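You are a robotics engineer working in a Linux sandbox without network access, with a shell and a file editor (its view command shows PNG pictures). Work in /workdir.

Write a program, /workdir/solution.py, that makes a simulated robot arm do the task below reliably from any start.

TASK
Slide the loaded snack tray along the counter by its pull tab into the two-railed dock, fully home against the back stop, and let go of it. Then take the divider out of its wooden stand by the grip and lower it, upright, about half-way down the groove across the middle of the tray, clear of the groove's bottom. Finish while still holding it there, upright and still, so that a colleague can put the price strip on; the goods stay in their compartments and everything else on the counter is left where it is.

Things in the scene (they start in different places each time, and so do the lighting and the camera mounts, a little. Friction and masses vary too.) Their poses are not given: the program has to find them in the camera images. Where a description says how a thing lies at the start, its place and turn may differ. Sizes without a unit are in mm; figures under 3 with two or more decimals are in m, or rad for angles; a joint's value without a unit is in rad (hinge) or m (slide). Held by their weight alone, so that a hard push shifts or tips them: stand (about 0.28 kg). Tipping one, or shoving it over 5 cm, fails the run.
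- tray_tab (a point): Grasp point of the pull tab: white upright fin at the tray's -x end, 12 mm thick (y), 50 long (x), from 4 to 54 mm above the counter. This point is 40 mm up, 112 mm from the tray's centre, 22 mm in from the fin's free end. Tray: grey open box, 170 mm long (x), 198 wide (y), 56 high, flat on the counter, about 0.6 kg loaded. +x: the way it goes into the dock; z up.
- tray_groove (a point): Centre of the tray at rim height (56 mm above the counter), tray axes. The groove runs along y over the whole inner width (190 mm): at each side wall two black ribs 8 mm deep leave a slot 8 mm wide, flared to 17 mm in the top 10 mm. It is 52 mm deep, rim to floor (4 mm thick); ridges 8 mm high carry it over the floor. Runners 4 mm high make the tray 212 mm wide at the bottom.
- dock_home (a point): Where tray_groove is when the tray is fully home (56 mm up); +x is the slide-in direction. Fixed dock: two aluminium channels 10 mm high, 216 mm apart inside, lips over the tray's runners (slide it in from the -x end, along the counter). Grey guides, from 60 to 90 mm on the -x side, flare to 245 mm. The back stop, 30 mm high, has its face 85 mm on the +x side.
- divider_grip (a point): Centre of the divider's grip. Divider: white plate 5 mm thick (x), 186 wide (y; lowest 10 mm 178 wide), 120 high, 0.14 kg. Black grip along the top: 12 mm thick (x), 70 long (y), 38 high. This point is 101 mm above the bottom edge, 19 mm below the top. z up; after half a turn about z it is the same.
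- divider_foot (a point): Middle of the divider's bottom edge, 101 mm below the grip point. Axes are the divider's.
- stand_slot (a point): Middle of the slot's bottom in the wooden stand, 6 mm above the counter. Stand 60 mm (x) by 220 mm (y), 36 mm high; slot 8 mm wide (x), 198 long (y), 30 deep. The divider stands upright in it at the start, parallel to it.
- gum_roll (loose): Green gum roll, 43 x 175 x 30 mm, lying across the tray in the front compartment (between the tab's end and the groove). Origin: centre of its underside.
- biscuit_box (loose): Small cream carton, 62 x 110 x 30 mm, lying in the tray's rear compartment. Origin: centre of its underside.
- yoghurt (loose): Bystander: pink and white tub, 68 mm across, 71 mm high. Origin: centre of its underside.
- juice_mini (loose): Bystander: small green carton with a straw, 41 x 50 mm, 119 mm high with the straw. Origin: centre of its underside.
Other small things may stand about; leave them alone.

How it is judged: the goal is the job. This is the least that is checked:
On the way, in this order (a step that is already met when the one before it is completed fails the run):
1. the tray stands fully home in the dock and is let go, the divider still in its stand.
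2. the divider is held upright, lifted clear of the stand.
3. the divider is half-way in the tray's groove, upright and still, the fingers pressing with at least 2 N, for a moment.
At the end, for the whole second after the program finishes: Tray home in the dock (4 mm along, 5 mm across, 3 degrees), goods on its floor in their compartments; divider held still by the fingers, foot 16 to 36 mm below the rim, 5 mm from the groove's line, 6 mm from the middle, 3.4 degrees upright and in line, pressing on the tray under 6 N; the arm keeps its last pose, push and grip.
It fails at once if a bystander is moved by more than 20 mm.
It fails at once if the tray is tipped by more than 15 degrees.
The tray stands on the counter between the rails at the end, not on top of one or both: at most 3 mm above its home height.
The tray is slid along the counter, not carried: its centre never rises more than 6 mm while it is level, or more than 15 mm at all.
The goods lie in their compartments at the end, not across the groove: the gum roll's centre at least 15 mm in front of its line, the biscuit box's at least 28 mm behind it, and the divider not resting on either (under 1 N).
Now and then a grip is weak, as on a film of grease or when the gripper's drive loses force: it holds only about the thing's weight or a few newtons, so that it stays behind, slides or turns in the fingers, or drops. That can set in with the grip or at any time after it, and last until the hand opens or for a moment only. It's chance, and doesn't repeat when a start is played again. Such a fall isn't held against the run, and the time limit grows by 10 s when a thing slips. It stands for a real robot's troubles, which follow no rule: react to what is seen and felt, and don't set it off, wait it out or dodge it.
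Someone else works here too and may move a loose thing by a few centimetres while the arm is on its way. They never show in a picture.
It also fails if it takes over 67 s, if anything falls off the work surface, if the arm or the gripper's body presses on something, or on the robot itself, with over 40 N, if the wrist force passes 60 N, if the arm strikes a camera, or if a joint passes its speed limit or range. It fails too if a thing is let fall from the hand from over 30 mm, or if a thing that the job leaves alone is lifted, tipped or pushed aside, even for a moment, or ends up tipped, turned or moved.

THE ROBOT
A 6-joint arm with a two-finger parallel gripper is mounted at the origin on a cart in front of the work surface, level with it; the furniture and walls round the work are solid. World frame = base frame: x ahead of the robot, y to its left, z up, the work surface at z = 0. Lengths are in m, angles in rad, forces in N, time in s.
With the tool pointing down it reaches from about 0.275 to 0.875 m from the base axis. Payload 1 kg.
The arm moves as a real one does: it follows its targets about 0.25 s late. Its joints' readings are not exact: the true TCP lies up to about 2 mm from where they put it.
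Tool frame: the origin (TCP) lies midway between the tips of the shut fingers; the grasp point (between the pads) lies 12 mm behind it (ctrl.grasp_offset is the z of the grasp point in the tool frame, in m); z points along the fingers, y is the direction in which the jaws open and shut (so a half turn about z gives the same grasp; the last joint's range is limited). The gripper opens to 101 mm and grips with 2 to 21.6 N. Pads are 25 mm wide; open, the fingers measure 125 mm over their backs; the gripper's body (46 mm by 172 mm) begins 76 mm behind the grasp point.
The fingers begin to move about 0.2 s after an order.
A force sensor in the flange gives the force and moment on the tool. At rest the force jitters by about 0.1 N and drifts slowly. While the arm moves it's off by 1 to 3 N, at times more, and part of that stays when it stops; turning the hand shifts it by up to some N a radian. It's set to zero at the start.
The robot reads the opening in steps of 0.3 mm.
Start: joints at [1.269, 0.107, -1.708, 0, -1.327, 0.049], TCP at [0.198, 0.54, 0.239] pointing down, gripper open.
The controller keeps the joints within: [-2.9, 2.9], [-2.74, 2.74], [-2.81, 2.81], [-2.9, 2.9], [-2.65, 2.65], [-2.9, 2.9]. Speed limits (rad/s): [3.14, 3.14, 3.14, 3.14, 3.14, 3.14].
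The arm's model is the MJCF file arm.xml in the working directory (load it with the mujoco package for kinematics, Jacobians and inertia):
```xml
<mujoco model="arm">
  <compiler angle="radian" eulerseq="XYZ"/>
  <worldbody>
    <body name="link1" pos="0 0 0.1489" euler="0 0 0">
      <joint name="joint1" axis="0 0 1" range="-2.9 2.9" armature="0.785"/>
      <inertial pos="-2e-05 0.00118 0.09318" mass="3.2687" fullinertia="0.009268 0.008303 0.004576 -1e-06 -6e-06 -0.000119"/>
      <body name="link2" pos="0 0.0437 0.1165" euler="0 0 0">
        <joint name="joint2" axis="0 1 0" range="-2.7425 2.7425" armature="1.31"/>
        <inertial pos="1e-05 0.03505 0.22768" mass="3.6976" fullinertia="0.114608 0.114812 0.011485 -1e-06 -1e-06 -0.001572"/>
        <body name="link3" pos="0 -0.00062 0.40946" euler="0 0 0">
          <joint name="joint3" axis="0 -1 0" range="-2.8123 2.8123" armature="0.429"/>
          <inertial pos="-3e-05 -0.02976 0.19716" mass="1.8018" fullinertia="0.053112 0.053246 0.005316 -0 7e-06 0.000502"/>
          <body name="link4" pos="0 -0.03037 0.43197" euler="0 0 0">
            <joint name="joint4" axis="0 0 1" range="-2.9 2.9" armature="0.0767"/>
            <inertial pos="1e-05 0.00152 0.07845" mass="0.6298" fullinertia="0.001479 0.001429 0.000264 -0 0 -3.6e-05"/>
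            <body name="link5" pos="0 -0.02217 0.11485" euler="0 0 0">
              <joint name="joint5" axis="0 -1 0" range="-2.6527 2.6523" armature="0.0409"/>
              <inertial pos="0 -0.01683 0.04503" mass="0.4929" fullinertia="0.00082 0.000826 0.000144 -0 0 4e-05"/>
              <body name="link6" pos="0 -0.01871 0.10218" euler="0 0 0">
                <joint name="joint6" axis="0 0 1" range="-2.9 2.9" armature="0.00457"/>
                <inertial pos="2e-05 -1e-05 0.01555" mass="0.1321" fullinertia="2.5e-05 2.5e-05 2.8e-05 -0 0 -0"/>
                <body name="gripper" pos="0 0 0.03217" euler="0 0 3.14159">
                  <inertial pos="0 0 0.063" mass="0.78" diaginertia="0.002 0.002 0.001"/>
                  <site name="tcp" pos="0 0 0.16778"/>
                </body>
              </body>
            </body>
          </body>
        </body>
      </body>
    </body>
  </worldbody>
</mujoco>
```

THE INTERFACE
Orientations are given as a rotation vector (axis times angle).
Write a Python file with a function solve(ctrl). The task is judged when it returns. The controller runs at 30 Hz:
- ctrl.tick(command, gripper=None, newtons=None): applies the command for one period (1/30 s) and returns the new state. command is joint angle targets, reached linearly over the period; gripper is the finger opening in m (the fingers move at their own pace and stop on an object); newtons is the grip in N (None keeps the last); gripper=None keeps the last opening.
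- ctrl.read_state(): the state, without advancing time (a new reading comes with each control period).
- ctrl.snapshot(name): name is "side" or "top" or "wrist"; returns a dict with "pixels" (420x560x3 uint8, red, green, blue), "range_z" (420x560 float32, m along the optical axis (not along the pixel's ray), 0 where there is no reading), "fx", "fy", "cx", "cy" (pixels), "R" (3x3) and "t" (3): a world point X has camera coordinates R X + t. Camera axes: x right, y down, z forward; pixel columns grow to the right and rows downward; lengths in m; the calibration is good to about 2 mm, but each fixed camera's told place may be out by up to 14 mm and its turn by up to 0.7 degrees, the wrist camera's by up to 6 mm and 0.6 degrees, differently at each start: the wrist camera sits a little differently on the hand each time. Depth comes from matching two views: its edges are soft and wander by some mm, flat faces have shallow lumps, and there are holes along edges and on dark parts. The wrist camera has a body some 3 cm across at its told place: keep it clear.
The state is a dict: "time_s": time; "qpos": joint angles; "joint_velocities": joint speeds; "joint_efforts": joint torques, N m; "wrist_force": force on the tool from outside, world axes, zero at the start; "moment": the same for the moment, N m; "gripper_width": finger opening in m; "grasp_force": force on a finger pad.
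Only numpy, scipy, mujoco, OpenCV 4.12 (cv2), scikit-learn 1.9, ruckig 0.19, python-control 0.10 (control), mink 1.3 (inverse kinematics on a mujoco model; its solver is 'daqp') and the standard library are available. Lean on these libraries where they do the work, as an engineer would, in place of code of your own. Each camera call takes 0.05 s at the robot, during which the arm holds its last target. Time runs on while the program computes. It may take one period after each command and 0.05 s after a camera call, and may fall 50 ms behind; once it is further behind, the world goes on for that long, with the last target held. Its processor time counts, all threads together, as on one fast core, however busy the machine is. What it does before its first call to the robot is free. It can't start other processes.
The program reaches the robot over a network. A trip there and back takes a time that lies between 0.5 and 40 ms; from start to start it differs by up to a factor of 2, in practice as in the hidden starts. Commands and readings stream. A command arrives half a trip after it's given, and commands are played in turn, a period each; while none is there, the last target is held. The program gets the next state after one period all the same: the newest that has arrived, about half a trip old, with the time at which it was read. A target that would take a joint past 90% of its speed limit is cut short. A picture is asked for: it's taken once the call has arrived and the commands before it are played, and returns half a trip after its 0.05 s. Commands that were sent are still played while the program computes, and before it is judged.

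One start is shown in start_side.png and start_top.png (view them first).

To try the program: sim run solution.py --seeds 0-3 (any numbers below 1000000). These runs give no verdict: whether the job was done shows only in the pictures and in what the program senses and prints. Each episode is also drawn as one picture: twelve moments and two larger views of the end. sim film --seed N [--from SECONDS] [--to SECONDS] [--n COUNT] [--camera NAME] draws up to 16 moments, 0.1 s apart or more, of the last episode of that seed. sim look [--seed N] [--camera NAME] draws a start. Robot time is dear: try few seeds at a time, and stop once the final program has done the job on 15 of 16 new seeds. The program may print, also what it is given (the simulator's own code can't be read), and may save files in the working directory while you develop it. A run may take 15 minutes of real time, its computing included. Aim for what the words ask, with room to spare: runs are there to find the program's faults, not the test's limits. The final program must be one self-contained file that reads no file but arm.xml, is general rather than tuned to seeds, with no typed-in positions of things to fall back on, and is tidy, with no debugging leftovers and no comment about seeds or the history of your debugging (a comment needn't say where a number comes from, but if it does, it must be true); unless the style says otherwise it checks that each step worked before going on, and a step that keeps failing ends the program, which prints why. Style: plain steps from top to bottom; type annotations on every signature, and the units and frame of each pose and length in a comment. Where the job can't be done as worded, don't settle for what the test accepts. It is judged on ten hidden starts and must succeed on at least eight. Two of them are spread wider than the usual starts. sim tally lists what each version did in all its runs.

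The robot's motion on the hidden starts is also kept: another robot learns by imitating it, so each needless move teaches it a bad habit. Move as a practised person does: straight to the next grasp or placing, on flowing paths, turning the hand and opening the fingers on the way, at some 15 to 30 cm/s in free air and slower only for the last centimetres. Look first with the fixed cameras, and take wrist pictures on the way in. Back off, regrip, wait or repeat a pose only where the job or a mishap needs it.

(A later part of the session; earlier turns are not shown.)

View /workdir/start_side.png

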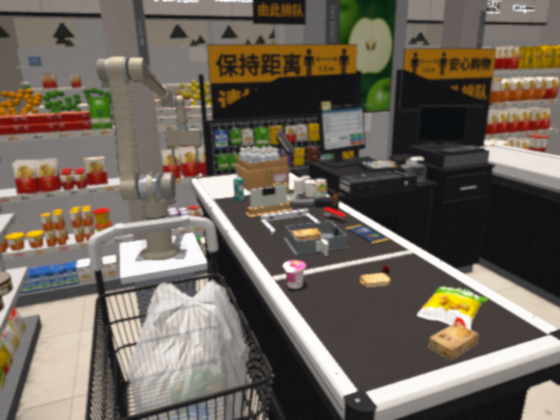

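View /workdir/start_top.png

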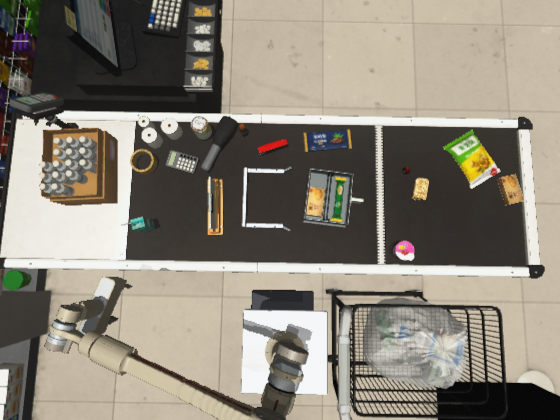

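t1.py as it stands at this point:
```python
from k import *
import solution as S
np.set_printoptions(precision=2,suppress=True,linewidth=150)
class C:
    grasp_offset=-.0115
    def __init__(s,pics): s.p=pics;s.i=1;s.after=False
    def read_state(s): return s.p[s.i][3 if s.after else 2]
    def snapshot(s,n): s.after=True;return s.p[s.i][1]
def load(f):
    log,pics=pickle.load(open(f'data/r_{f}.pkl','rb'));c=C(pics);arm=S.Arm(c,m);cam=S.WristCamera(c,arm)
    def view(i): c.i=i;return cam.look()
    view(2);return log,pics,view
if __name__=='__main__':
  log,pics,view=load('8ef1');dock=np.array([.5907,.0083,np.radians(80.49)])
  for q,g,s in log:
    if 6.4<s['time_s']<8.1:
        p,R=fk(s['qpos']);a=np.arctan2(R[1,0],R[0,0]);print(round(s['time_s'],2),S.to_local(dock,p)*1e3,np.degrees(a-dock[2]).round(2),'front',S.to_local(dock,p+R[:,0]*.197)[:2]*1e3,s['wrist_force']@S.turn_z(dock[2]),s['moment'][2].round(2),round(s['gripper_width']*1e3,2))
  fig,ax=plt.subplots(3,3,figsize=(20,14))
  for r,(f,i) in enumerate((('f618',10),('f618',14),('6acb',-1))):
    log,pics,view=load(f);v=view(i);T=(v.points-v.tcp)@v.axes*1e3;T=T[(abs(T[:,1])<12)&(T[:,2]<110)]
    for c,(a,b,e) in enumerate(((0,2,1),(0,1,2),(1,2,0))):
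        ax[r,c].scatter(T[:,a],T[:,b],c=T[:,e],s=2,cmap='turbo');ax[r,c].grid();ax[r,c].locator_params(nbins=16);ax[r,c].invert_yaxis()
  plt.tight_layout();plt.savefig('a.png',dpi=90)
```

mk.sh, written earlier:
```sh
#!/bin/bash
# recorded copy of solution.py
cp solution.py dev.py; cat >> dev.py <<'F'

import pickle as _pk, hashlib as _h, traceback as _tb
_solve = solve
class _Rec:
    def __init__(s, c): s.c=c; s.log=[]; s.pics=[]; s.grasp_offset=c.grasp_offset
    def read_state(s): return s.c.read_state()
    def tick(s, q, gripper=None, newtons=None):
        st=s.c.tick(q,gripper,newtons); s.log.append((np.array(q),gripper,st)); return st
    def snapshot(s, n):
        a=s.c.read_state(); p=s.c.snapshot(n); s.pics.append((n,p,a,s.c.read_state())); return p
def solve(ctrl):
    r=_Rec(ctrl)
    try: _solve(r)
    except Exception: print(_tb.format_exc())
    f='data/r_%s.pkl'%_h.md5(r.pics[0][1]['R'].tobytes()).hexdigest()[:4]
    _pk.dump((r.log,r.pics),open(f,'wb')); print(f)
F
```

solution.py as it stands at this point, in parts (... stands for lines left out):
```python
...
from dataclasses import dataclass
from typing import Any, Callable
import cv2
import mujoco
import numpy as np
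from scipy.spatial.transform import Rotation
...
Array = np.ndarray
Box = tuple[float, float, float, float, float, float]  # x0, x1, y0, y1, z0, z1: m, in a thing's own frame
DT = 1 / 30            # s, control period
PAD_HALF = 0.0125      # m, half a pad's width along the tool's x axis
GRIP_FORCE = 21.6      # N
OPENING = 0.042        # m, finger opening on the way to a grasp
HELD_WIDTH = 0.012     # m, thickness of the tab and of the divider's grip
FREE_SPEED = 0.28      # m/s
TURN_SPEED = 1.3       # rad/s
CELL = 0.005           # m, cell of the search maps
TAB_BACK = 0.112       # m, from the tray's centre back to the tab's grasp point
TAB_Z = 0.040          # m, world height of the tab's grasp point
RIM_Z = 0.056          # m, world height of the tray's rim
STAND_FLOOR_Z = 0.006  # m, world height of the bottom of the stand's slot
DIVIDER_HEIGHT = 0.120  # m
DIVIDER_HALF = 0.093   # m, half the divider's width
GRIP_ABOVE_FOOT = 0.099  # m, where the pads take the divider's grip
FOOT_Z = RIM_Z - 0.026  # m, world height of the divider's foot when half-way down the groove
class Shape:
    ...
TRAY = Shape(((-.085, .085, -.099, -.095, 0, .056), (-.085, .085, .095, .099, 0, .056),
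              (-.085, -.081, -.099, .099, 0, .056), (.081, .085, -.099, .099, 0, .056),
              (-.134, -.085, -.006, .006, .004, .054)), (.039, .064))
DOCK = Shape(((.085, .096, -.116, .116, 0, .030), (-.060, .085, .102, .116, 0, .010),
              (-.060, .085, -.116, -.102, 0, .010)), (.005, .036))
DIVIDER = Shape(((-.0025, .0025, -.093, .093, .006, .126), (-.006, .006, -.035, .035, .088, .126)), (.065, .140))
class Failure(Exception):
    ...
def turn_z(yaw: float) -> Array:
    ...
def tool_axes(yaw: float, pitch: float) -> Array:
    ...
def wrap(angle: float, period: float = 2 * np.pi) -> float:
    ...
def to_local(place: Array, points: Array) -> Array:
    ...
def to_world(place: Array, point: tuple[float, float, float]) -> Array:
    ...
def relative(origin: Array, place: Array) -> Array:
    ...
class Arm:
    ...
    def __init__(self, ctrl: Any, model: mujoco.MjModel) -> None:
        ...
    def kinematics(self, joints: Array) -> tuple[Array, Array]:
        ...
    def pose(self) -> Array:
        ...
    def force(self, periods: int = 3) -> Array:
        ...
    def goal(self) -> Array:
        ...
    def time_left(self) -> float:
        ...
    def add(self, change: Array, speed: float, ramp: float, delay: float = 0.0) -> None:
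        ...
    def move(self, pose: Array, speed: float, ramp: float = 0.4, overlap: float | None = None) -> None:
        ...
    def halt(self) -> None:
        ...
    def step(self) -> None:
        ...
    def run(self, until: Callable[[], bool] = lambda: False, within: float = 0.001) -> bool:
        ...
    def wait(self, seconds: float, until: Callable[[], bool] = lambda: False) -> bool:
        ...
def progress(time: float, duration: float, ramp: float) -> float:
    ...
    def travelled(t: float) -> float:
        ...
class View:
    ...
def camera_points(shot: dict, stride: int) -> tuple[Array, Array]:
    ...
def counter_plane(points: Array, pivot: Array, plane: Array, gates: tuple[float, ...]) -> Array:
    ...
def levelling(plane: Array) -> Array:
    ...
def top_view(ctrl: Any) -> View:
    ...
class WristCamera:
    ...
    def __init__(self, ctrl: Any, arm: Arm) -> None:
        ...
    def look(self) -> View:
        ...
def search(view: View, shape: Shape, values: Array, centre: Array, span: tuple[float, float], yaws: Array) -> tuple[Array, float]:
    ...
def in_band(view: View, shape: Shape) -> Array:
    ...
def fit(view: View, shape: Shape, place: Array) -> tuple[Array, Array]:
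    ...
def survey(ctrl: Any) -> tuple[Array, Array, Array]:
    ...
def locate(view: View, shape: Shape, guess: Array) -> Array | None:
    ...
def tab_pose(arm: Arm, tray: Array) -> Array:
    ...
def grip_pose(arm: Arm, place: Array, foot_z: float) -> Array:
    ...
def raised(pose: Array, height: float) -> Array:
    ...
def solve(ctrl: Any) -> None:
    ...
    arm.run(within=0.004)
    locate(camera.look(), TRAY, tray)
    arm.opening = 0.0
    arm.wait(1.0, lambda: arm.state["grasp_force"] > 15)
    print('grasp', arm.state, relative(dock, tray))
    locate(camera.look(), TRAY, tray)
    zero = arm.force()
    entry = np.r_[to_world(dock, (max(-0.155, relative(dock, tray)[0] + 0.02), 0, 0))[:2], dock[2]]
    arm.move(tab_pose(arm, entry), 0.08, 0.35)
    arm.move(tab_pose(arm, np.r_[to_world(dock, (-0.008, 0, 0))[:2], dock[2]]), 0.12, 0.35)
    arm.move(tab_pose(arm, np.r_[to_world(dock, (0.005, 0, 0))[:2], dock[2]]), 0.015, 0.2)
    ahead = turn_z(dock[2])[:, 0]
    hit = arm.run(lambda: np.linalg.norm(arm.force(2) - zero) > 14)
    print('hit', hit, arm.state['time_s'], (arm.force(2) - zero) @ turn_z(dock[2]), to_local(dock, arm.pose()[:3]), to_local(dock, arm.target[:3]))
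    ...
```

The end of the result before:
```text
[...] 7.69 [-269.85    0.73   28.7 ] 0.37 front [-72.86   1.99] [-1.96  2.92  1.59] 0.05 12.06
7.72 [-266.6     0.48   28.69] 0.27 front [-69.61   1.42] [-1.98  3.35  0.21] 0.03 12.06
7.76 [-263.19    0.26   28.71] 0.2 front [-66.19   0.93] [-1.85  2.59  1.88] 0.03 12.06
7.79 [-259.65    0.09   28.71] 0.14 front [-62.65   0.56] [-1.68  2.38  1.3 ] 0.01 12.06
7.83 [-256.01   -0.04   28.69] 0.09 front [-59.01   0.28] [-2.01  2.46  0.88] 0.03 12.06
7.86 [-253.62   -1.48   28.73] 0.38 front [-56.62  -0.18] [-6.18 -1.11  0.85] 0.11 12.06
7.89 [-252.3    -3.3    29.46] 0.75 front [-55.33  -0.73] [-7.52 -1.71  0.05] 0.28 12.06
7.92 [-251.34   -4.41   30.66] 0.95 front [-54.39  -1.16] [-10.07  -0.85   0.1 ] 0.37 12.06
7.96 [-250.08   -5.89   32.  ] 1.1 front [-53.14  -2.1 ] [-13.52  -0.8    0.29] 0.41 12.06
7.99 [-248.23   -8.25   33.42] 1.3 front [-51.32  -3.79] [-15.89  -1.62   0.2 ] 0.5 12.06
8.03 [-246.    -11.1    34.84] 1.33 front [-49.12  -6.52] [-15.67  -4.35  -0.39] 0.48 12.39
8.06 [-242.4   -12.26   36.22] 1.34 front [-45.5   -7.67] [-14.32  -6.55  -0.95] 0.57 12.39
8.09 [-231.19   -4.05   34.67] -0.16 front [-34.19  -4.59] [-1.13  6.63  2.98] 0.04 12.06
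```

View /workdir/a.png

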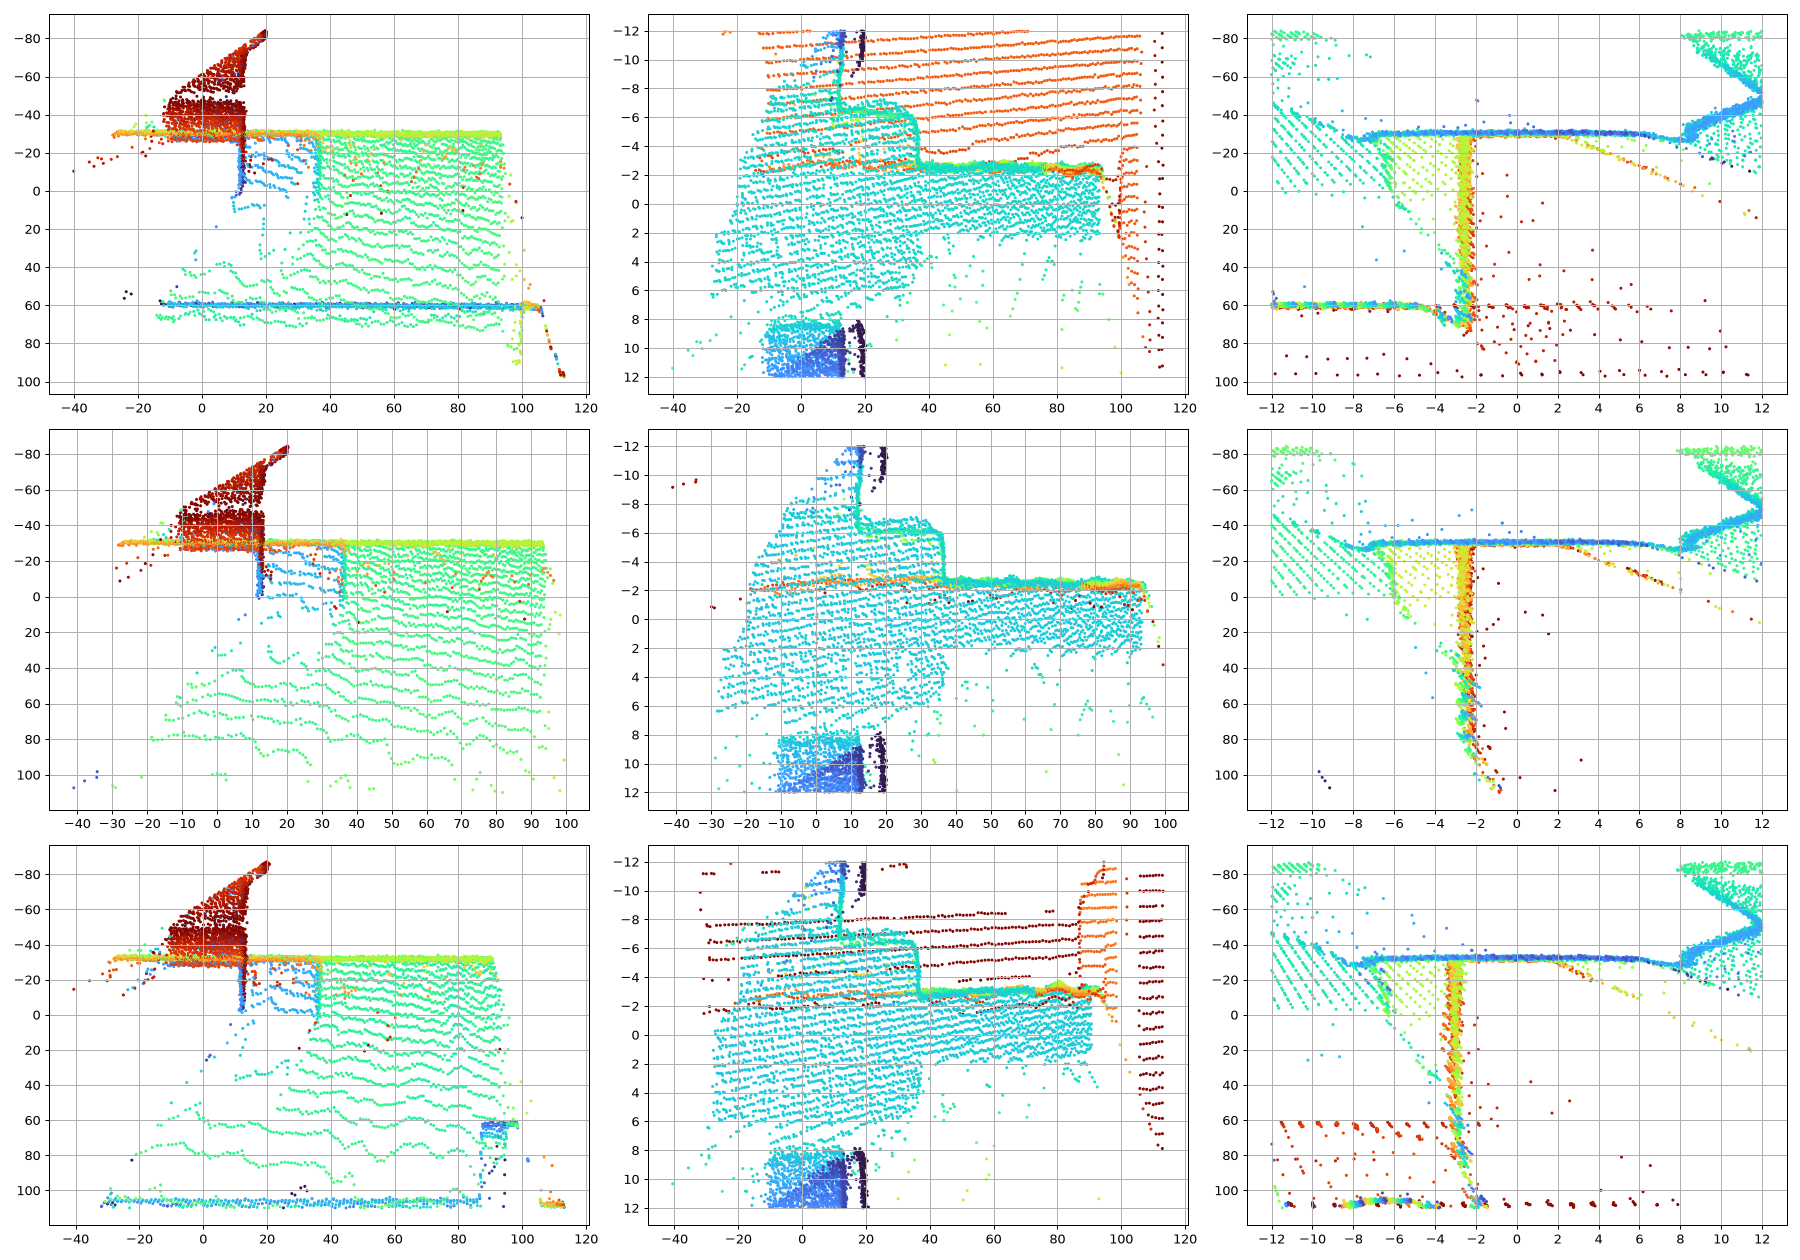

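```bash
cd /workdir; ./mk.sh; python - <<'E'
s=open('dev.py').read()
a=s.index("    entry = np.r_");b=s.index("import pickle as _pk")
s=s[:a]+'''    arm.move(tab_pose(arm, np.r_[to_world(dock, (-0.165, 0, 0))[:2], dock[2]]), 0.06, 0.3)
    def rep():
        v=camera.look(); hand=np.r_[v.tcp[:2],np.arctan2(v.axes[1,0],v.axes[0,0])]
        t,_=fit(v,TRAY,np.r_[to_world(hand,(.112,0,0))[:2],hand[2]])
        Q=to_local(t,v.points);rim=Q[(abs(Q[:,0]+.083)<.001)&(Q[:,2]>.052)&(abs(Q[:,1])<.07)];fl=Q[(Q[:,2]<.008)&(Q[:,0]>-.078)&(abs(Q[:,1])<.085)]
        print(round(arm.state['time_s'],2),'in hand',(relative(hand,t)*[1e3,1e3,57.3]).round(2),'in dock',(relative(dock,t)*[1e3,1e3,57.3]).round(2),'rim',np.polyfit(rim[:,1],rim[:,2],1).round(4),(arm.force()-zero).round(1),arm.state['moment'].round(2))
    rep()
    while arm.strokes: arm.wait(.3); rep()
    arm.wait(.5); rep()
    arm.move(tab_pose(arm, np.r_[to_world(dock, (-0.12, 0, 0))[:2], dock[2]]), 0.04, 0.3)
    while arm.strokes: arm.wait(.3); rep()

'''+s[b:]
open('dev.py','w').write(s)
E
sim run dev.py --seeds 0,4,5,7 | grep -v -e grasp -e array -e '^  *-\?[0-9.e+-]*, ' -e drawn
```

```text
seed 0: ran (12.37 s, 0.33 s of it while the program computed)
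  peaks (forces smoothed over 0.04 s; joint_speed as a share of its limit): {'wrist_N': 5.21, 'joint_speed': 0.22}
  printed:
    tray [ 0.55  -0.2    1.466] 0.59
    dock [0.605 0.005 1.396] 0.79
    divider [0.505 0.32  1.536] 0.82
    cam [ 0.07258911 -0.02385866 -0.1474774 ] [ 0.06988391 -0.02208594 -0.1474774 ]
      loc [591.4   8. ] 80.53 0.74 893 [0.57  0.044 0.217]
      loc [ 540.7 -197.4] 83.55 0.66 912 [ 0.562 -0.205  0.133]
      loc [ 541.  -197.5] 83.67 0.63 1049 [ 0.542 -0.28   0.1  ]
      loc [ 540.9 -197.5] 83.61 0.51 1041 [ 0.529 -0.309  0.03 ]
      loc [ 540.9 -197.5] 83.63 0.52 1053 [ 0.529 -0.309  0.028]
    6.52 in hand [112.07   0.6    0.13] in dock [-211.     16.04    3.11] rim [-0.0025  0.056 ] [0. 0. 0.] [-0.02  0.07 -0.09]
    7.02 in hand [1.1205e+02 6.0000e-01 1.1000e-01] in dock [-210.97   16.      3.1 ] rim [-0.0026  0.056 ] [-0.3 -0.1  0.7] [-0.1   0.1  -0.06]
    7.42 in hand [112.03   0.81   0.22] in dock [-193.93   10.8     2.25] rim [-0.0041  0.056 ] [-1.2 -2.1  1.8] [-0.25  0.17  0.09]
    7.84 in hand [112.01   0.76   0.15] in dock [-174.38    3.92    0.81] rim [-0.0024  0.056 ] [-0.4 -1.9  1.9] [-0.3   0.19  0.09]
    8.26 in hand [112.05   0.84   0.23] in dock [-165.71    1.03    0.29] rim [-0.0017  0.056 ] [-0.5 -2.2  2.8] [-0.32  0.23  0.1 ]
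    8.88 in hand [112.04   0.83   0.23] in dock [-165.11    0.77    0.23] rim [-0.0013  0.056 ] [-1.  -2.7  3.1] [-0.34  0.27  0.11]
    9.29 in hand [112.03   0.81   0.24] in dock [-164.11    0.44    0.18] rim [-0.0022  0.056 ] [-1.1 -3.1  3.5] [-0.38  0.27  0.11]
    9.68 in hand [112.03   0.65   0.12] in dock [-1.543e+02 -0.000e+00  2.000e-02] rim [-0.0019  0.056 ] [ 0.5 -4.2  3.4] [-0.46  0.19 -0.  ]
    10.08 in hand [111.99   0.67   0.14] in dock [-1.4137e+02  4.6000e-01  1.3000e-01] rim [-0.0015  0.056 ] [-0.4 -2.3  2.9] [-0.43  0.15  0.  ]
    10.5 in hand [112.03   0.73   0.17] in dock [-128.06    0.6     0.16] rim [-0.0017  0.056 ] [ 0.4 -2.7  3.5] [-0.45  0.16  0.01]
    10.92 in hand [112.06   0.7    0.19] in dock [-120.67    0.6     0.19] rim [-0.0008  0.056 ] [-0.2 -2.8  4.3] [-0.46  0.16  0.01]
    data/r_8ef1.pkl
seed 4: ran (12.11 s, 0.28 s of it while the program computed)
  peaks (forces smoothed over 0.04 s; joint_speed as a share of its limit): {'wrist_N': 5.25, 'joint_speed': 0.25}
  printed:
    tray [ 0.555 -0.18   1.326] 0.6
    dock [0.585 0.035 1.396] 0.75
    divider [0.475 0.49  1.676] 0.76
    cam [ 0.06855458 -0.02210789 -0.14720329] [ 0.06988262 -0.02207612 -0.14720329]
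      loc [586.5  35.1] 81.92 0.73 881 [0.55  0.075 0.226]
      loc [ 560.4 -181.2] 77.34 0.71 909 [ 0.548 -0.184  0.139]
      loc [ 560.3 -181.1] 77.45 0.62 853 [ 0.535 -0.255  0.109]
      loc [ 559.9 -180.8] 77.37 0.49 1112 [ 0.536 -0.29   0.038]
      loc [ 559.9 -180.8] 77.44 0.52 966 [ 0.536 -0.29   0.036]
    6.37 in hand [112.09   1.02   0.18] in dock [-217.52   -4.     -4.5 ] rim [-0.002  0.057] [0. 0. 0.] [-0.06 -0.04 -0.07]
    6.85 in hand [1.1206e+02 9.2000e-01 1.1000e-01] in dock [-217.38   -4.02   -4.34] rim [-0.0027  0.057 ] [ 0.3 -0.7  0.8] [-0.22 -0.02 -0.14]
    7.26 in hand [112.07   1.02   0.17] in dock [-200.11   -1.99   -2.72] rim [-0.0024  0.057 ] [ 0.2 -2.5  0.5] [-0.37 -0.02 -0.03]
    7.67 in hand [112.08   1.03   0.17] in dock [-179.88   -0.37   -1.08] rim [-0.0025  0.057 ] [ 0.3 -2.   0.2] [-0.4  -0.02 -0.04]
    8.08 in hand [112.11   1.05   0.21] in dock [-1.6626e+02  8.0000e-01  1.0000e-01] rim [-0.0021  0.057 ] [ 0.6 -2.   0.7] [-0.41 -0.03 -0.03]
    8.7 in hand [112.1    1.03   0.22] in dock [-164.97    0.9     0.22] rim [-0.0031  0.057 ] [ 0.7 -2.1  1. ] [-0.46 -0.04 -0.02]
    9.11 in hand [112.1    1.11   0.23] in dock [-163.82    1.04    0.25] rim [-0.0013  0.0569] [ 0.5 -3.   1.7] [-0.5  -0.02 -0.01]
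    9.48 in hand [112.05   1.1    0.2 ] in dock [-154.22    1.12    0.24] rim [-0.0027  0.057 ] [ 0.3 -2.9  2.6] [-0.5  -0.01  0.  ]
    9.89 in hand [112.08   1.06   0.2 ] in dock [-141.2     0.97    0.2 ] rim [-0.0023  0.057 ] [-0.  -3.7  2.8] [-0.53  0.02  0.01]
    10.31 in hand [112.09   1.09   0.24] in dock [-127.87    0.98    0.24] rim [-0.0032  0.057 ] [-0.2 -2.8  2.6] [-0.54  0.03  0.01]
    10.72 in hand [112.09   1.14   0.23] in dock [-120.49    1.04    0.24] rim [-0.0011  0.057 ] [-0.2 -2.9  2.9] [-0.53  0.04  0.01]
    data/r_bf47.pkl
seed 5: ran (12.57 s, 0.26 s of it while the program computed)
  peaks (forces smoothed over 0.04 s; joint_speed as a share of its limit): {'wrist_N': 7.94, 'joint_speed': 0.22}
  printed:
    tray [ 0.53  -0.235  1.396] 0.49
    dock [0.545 0.    1.466] 0.81
    divider [0.48  0.415 1.326] 0.69
    cam [ 0.06549542 -0.02350334 -0.14714052] [ 0.06984617 -0.02207388 -0.14714052]
      loc [541.3   3.4] 85.2 0.78 849 [0.519 0.031 0.221]
      loc [ 529.8 -229. ] 78.99 0.71 901 [ 0.522 -0.234  0.134]
      loc [ 530.7 -229.2] 79.04 0.61 1021 [ 0.514 -0.307  0.106]
      loc [ 531.  -229.3] 78.96 0.5 1064 [ 0.509 -0.339  0.034]
      loc [ 530.9 -229.3] 78.87 0.49 1086 [ 0.51  -0.339  0.032]
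    6.42 in hand [ 1.118e+02 -5.000e-02 -1.500e-01] in dock [-232.8    -9.14   -6.27] rim [-0.0032  0.0559] [0. 0. 0.] [-0.05 -0.01  0.02]
    6.91 in hand [ 1.1178e+02 -1.1000e-01 -2.0000e-01] in dock [-232.78   -9.16   -6.3 ] rim [-0.0024  0.0559] [ 0.3 -0.9  0.7] [-0.23 -0.    0.02]
    7.32 in hand [111.77  -0.13  -0.22] in dock [-215.06   -6.9    -4.77] rim [-0.0033  0.0559] [-0.6 -3.   0.8] [-0.36 -0.01 -0.01]
    7.73 in hand [ 1.1174e+02 -1.1000e-01 -2.6000e-01] in dock [-194.81   -4.18   -2.95] rim [-0.0028  0.0559] [-0.6 -2.7  0. ] [-0.41 -0.02 -0.02]
    8.14 in hand [111.75  -0.18  -0.22] in dock [-174.93   -1.58   -1.1 ] rim [-0.0027  0.0559] [ 0.1 -2.4  0.6] [-0.41 -0.01 -0.02]
    8.55 in hand [111.75  -0.18  -0.26] in dock [-165.9    -0.37   -0.31] rim [-0.003   0.0559] [ 0.  -2.3  0.8] [-0.42 -0.07 -0.  ]
    9.16 in hand [111.74  -0.2   -0.28] in dock [-165.25   -0.29   -0.28] rim [-0.0041  0.0559] [-0.3 -2.6  1.6] [-0.46 -0.03  0.  ]
    9.54 in hand [111.75  -0.14  -0.24] in dock [-164.55   -0.19   -0.21] rim [-0.0028  0.0559] [-0.4 -3.3  2. ] [-0.5  -0.03  0.01]
    9.96 in hand [111.74  -0.13  -0.21] in dock [-1.5457e+02 -9.0000e-02 -1.7000e-01] rim [-0.0033  0.0559] [-0.8 -2.7  1.9] [-0.5  -0.04  0.04]
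    10.37 in hand [ 1.1175e+02 -4.0000e-02 -2.0000e-01] in dock [-1.424e+02 -6.200e-01 -1.200e-01] rim [-0.0034  0.0559] [-0.4 -3.6  1.7] [-0.64 -0.03  0.03]
    10.78 in hand [111.74  -0.23  -0.26] in dock [-127.8    -0.73   -0.34] rim [-0.0025  0.0559] [-0.2 -3.1  2.3] [-0.6   0.   -0.07]
    11.18 in hand [111.72  -0.24  -0.3 ] in dock [-120.77   -0.65   -0.36] rim [-0.0034  0.0559] [ 0.7 -3.2  1.5] [-0.57 -0.15 -0.09]
    data/r_4619.pkl
seed 7: ran (11.59 s, 0.27 s of it while the program computed)
  peaks (forces smoothed over 0.04 s; joint_speed as a share of its limit): {'wrist_N': 5.99, 'joint_speed': 0.24}
  printed:
    tray [ 0.475 -0.04   1.536] 0.41
    dock [0.51  0.185 1.466] 0.79
    divider [0.49  0.425 1.885] 0.82
    cam [ 0.06961352 -0.02020586 -0.14732231] [ 0.06986485 -0.02208034 -0.14732231]
      loc [517.1 185.8] 84.82 0.75 918 [0.474 0.219 0.218]
      loc [481.5 -37.9] 89.21 0.7 880 [ 0.486 -0.04   0.133]
      loc [481.6 -38. ] 89.13 0.6 890 [ 0.477 -0.119  0.101]
      loc [481.5 -38.1] 89.16 0.51 1113 [ 0.48 -0.15  0.03]
      loc [481.6 -38.1] 89.17 0.5 1118 [ 0.48  -0.15   0.027]
    5.83 in hand [111.88   0.6    0.24] in dock [-226.17   15.21    4.37] rim [-0.0028  0.0557] [0. 0. 0.] [ 0.02  0.   -0.07]
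    6.32 in hand [111.88   0.62   0.29] in dock [-225.9    15.13    4.43] rim [-0.0026  0.0557] [-0.2 -1.   0.9] [-0.21  0.06 -0.05]
    6.73 in hand [111.86   0.72   0.33] in dock [-208.85   11.43    3.45] rim [-0.002   0.0557] [-0.8 -2.7  1.7] [-0.32  0.11  0.1 ]
    7.14 in hand [111.86   0.72   0.38] in dock [-188.79    6.51    2.07] rim [-0.0032  0.0557] [-0.5 -3.   2.4] [-0.36  0.14  0.09]
    7.55 in hand [111.86   0.75   0.37] in dock [-170.26    1.94    0.75] rim [-0.0035  0.0557] [-0.9 -3.1  2.5] [-0.39  0.17  0.09]
    8.16 in hand [111.83   0.73   0.34] in dock [-165.26    0.72    0.35] rim [-0.0022  0.0557] [-0.6 -3.   2.6] [-0.42  0.19  0.1 ]
    8.57 in hand [111.84   0.72   0.35] in dock [-163.98    0.43    0.3 ] rim [-0.0029  0.0557] [-0.6 -3.9  3.1] [-0.47  0.2   0.09]
    8.98 in hand [111.83   0.62   0.3 ] in dock [-1.5334e+02 -8.0000e-02  2.3000e-01] rim [-0.0034  0.0557] [ 0.3 -3.4  3.6] [-0.49  0.15 -0.  ]
    9.4 in hand [111.87   0.69   0.37] in dock [-140.11    0.43    0.36] rim [-0.0032  0.0557] [-0.2 -4.   3.6] [-0.53  0.13  0.01]
    9.78 in hand [111.82   0.69   0.29] in dock [-128.06    0.55    0.3 ] rim [-0.0016  0.0557] [-0.3 -3.8  4.1] [-0.55  0.12  0.01]
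    10.2 in hand [111.84   0.65   0.3 ] in dock [-120.75    0.55    0.31] rim [-0.0025  0.0557] [-0.1 -3.6  4.3] [-0.57  0.11  0.01]
    data/r_2e09.pkl
4 run
```

```bash
cd /workdir; cat > t2.py <<'E'
from t1 import *
import glob
fig,ax=plt.subplots(6,2,figsize=(18,14))
for r,f in enumerate(('8ef1','6acb','f618','bf47','4619','2e09')):
    log,pics,view=load(f);v=view(2);s=pics[2][1]
    g=S.View(v.points,v.whiteness,v.eye);d,_=S.search(v,S.DOCK,S.in_band(v,S.DOCK)*1.,v.tcp*[1,1,0],(.1,.1),np.radians(np.arange(70,110,4)));d,pts=S.fit(v,S.DOCK,d)
    # rigid map camera->levelled world
    pc,_=S.camera_points(s,2);A=np.linalg.lstsq(np.c_[v.points,np.ones(len(pc))],pc,rcond=None)[0]
    ys=np.arange(-.13,.13,.00025);out=[]
    for x0,x1 in((-.055,-.01),(.03,.075)):
        X,Y=np.meshgrid(np.linspace(x0,x1,40),ys,indexing='ij');W=np.stack([X,Y,X*0+.01],-1)@S.turn_z(d[2]).T+[d[0],d[1],0]
        c=W@A[:3]+A[3];u=(c[...,0]/c[...,2]*s['fx']+s['cx']).astype('f4');w=(c[...,1]/c[...,2]*s['fy']+s['cy']).astype('f4')
        I=np.median(cv2.remap(s['pixels'].min(2).astype('f4'),u,w,cv2.INTER_LINEAR),0);e=[]
        for j,sg in enumerate((-1,1)):
            k=(ys*sg>.09);ax[r,j].plot(ys[k]*1e3,I[k]);ax[r,j].grid(True);h=(I[k].max()+I[k].min())/2;y=ys[k][I[k]>h];e+=[y.min(),y.max()]
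        e=np.array(e)*1e3;out.append((e,(e[0]+e[3])/2,(e[1]+e[2])/2))
    print(f,'eye',S.to_local(d,v.eye)*1e3,*out)
    L=S.to_local(d,v.points);L=L[(L[:,2]>.005)&(L[:,2]<.015)&(abs(L[:,0]-.01)<.065)&(abs(abs(L[:,1])-.109)<.015)]
    print('   depth centroid',[(L[L[:,1]*sg>0,1].mean()*1e3).round(2) for sg in(-1,1)])
plt.tight_layout();plt.savefig('a.png',dpi=70)
E
python t2.py
```

View /workdir/a.png

```text
8ef1 eye [104.2   55.27 364.51] (array([-115.5, -100.5,  103.5,  116.5]), np.float64(0.5000000000001137), np.float64(1.5000000000001137)) (array([-115.5 , -100.5 ,  102.25,  117.  ]), np.float64(0.7500000000001137), np.float64(0.8750000000001137))
   depth centroid [np.float64(-108.05), np.float64(109.46)]
6acb eye [107.42  35.65 363.71] (array([-115.5 , -101.25,  102.25,  116.25]), np.float64(0.3750000000001137), np.float64(0.5000000000001066)) (array([-115.75, -101.25,  102.25,  116.25]), np.float64(0.2500000000001137), np.float64(0.5000000000001066))
   depth centroid [np.float64(-108.48), np.float64(108.99)]
f618 eye [104.47  54.23 367.86] (array([-116.75, -101.75,  101.5 ,  116.25]), np.float64(-0.2499999999998863), np.float64(-0.12499999999989342)) (array([-116.75, -102.  ,  101.5 ,  116.  ]), np.float64(-0.3749999999998863), np.float64(-0.24999999999989342))
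   depth centroid [np.float64(-108.41), np.float64(108.99)]
bf47 eye [105.28  57.3  372.82] (array([-116.  , -101.  ,  102.75,  117.5 ]), np.float64(0.7500000000001137), np.float64(0.8750000000001137)) (array([-116.  , -101.25,  103.5 ,  117.  ]), np.float64(0.5000000000001137), np.float64(1.1250000000001066))
   depth centroid [np.float64(-108.28), np.float64(109.77)]
4619 eye [ 94.16  41.31 368.3 ] (array([-116.  , -101.25,  101.75,  116.5 ]), np.float64(0.2500000000001137), np.float64(0.2500000000001066)) (array([-116.  , -101.25,  102.  ,  116.75]), np.float64(0.3750000000001137), np.float64(0.3750000000001066))
   depth centroid [np.float64(-108.57), np.float64(108.83)]
2e09 eye [ 97.84  67.37 365.32] (array([-115.75, -100.75,  102.  ,  116.5 ]), np.float64(0.3750000000001137), np.float64(0.6250000000001137)) (array([-116.  , -101.  ,  101.75,  115.75]), np.float64(-0.12499999999988631), np.float64(0.3750000000001137))
   depth centroid [np.float64(-108.16), np.float64(108.8)]
```

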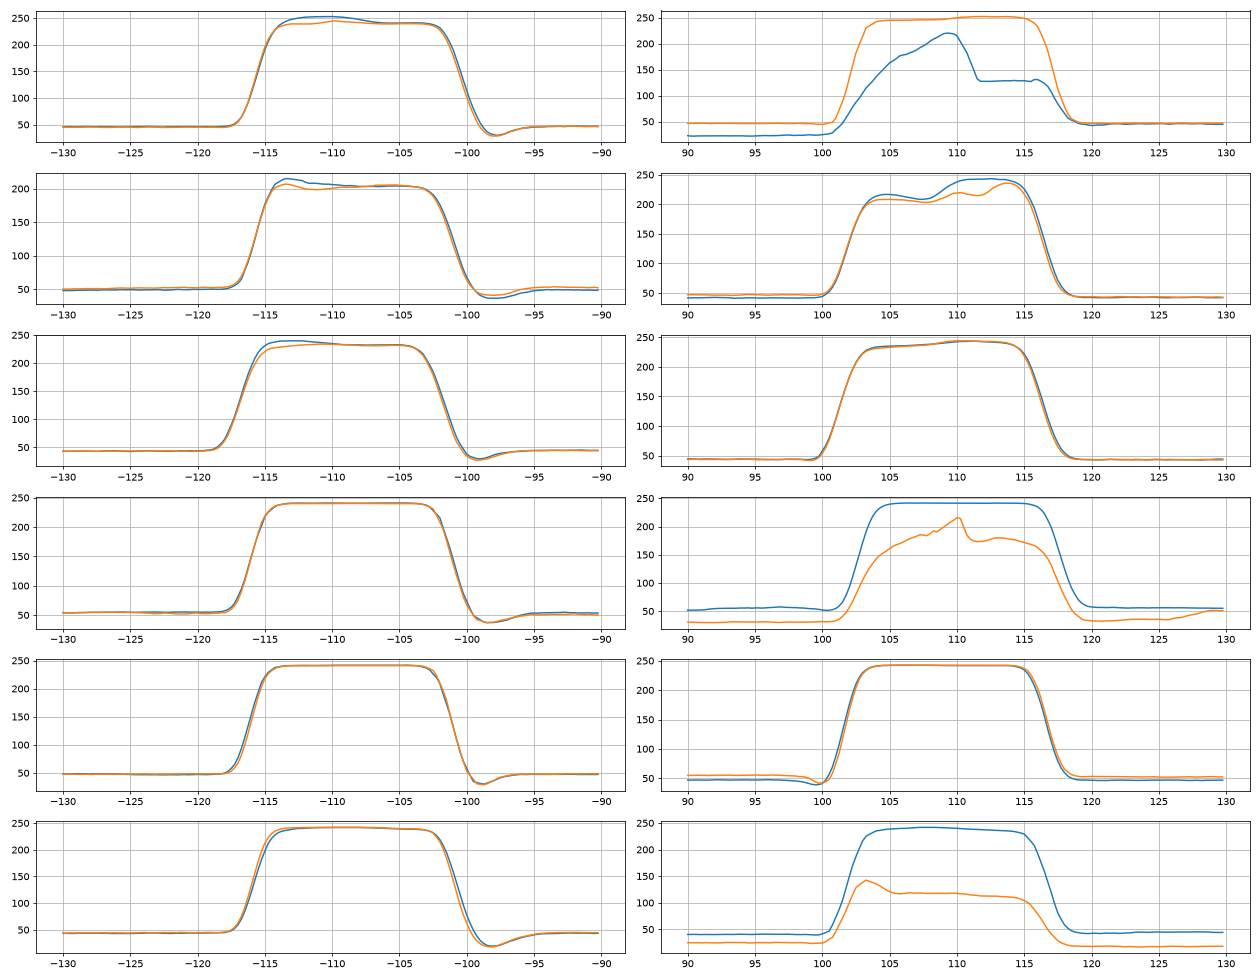

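```bash
cd /workdir; ./mk.sh; python - <<'E'
s=open('dev.py').read()
a=s.index("    entry = np.r_");b=s.index("import pickle as _pk")
s=s[:a]+'''    tp=lambda x,y: tab_pose(arm, np.r_[to_world(dock, (x, y, 0))[:2], dock[2]])
    arm.move(tp(-.165,0), 0.06, 0.3);arm.move(tp(-.125,0), 0.03, 0.3);arm.run()
    print('T0',arm.state['time_s'],repr(dock))
    arm.move(tp(-.125,.005),.004,.2);arm.move(tp(-.125,-.005),.004,.2);arm.move(tp(-.125,0),.004,.2);arm.run()
    _pk.dump((dock,arm.state['time_s']),open('data/d_%s.pkl'%_h.md5(ctrl.pics[0][1]['R'].tobytes()).hexdigest()[:4],'wb'))

'''+s[b:]
open('dev.py','w').write(s)
E
sim run dev.py --seeds 0,2,5,7 | grep -e loc -e pkl -e T0
cat > t3.py <<'E'
from t1 import *
fig,ax=plt.subplots(4,3,figsize=(18,14))
for r,f in enumerate(('8ef1','f618','4619','2e09')):
    log,pics,view=load(f);dock,T=pickle.load(open(f'data/d_{f}.pkl','rb'));L=[l for l in log if l[2]['time_s']>T-5.8]
    y=[];F=[];M=[];yf=[]
    for q,g,s in L:
        p,R=fk(s['qpos']);y.append(S.to_local(dock,p)[1]*1e3);yf.append(S.to_local(dock,p+R[:,0]*.197+R[:,2]*.026)[1]*1e3);F.append(s['wrist_force']@S.turn_z(dock[2]));M.append(s['moment'][2])
    ax[r,0].plot(y,M,'.-');ax[r,1].plot(yf,M,'.-');ax[r,2].plot(y,np.array(F)[:,1],'.-')
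    for a in ax[r]:a.grid()
plt.tight_layout();plt.savefig('a.png',dpi=80)
E
python t3.py
```

View /workdir/a.png

```text
      loc [591.3   8.3] 80.47 0.74 912 [0.57  0.044 0.218]
      loc [ 540.8 -197.3] 83.54 0.67 912 [ 0.562 -0.204  0.133]
      loc [ 541.  -197.4] 83.61 0.63 1039 [ 0.542 -0.28   0.1  ]
      loc [ 540.9 -197.4] 83.65 0.51 1044 [ 0.528 -0.309  0.03 ]
           -9.65461845e-01, -1.93985464e+00]), 'joint_velocities': array([-0.00044754,  0.00264996,  0.00332949,  0.00182844, -0.00464534,
      loc [ 540.8 -197.4] 83.59 0.51 1054 [ 0.529 -0.309  0.028]
    T0 9.2083 array([0.59126055, 0.00826253, 1.40442377])
    data/r_8ef1.pkl
      loc [570.  139.6] 81.55 0.75 907 [0.534 0.173 0.221]
      loc [531.4 -74.3] 75.4 0.76 920 [ 0.532 -0.081  0.136]
      loc [532.3 -74.4] 75.35 0.63 996 [ 0.516 -0.152  0.107]
      loc [532.2 -74.5] 75.35 0.51 1042 [ 0.504 -0.183  0.033]
           -9.18923642e-01, -1.61160001e+00]), 'joint_velocities': array([ 0.00025242,  0.00023729,  0.00203289, -0.00507627, -0.00577741,
      loc [532.2 -74.5] 75.29 0.5 1054 [ 0.504 -0.183  0.031]
    T0 8.8917 array([0.5699982 , 0.13958226, 1.42331548])
    data/r_f618.pkl
      loc [541.3   3.4] 85.2 0.78 849 [0.519 0.031 0.221]
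      loc [ 529.8 -229. ] 78.99 0.71 901 [ 0.522 -0.234  0.134]
      loc [ 530.7 -229.2] 79.04 0.61 1021 [ 0.514 -0.307  0.106]
      loc [ 531.  -229.3] 78.96 0.5 1064 [ 0.509 -0.339  0.034]
           -9.65352674e-01, -1.92148812e+00]), 'joint_velocities': array([ 0.00179971,  0.00257171,  0.00459939, -0.00964289, -0.00684049,
      loc [ 530.9 -229.3] 78.87 0.49 1086 [ 0.51  -0.339  0.032]
    T0 9.4333 array([0.54126368, 0.00344201, 1.48700581])
    data/r_4619.pkl
      loc [516.8 185.7] 84.7 0.75 906 [0.474 0.219 0.218]
      loc [481.5 -37.8] 89.2 0.67 874 [ 0.486 -0.04   0.133]
      loc [481.5 -38. ] 89.1 0.63 901 [ 0.478 -0.114  0.104]
      loc [481.5 -38. ] 89.12 0.51 1111 [ 0.48 -0.15  0.03]
           -9.04563462e-01, -1.79928777e+00]), 'joint_velocities': array([-0.00542986, -0.00102625,  0.00133047,  0.01391894,  0.01208818,
      loc [481.6 -38. ] 89.17 0.49 1111 [ 0.48  -0.15   0.027]
    T0 8.7333 array([0.51676844, 0.18570611, 1.47836022])
    data/r_2e09.pkl
```

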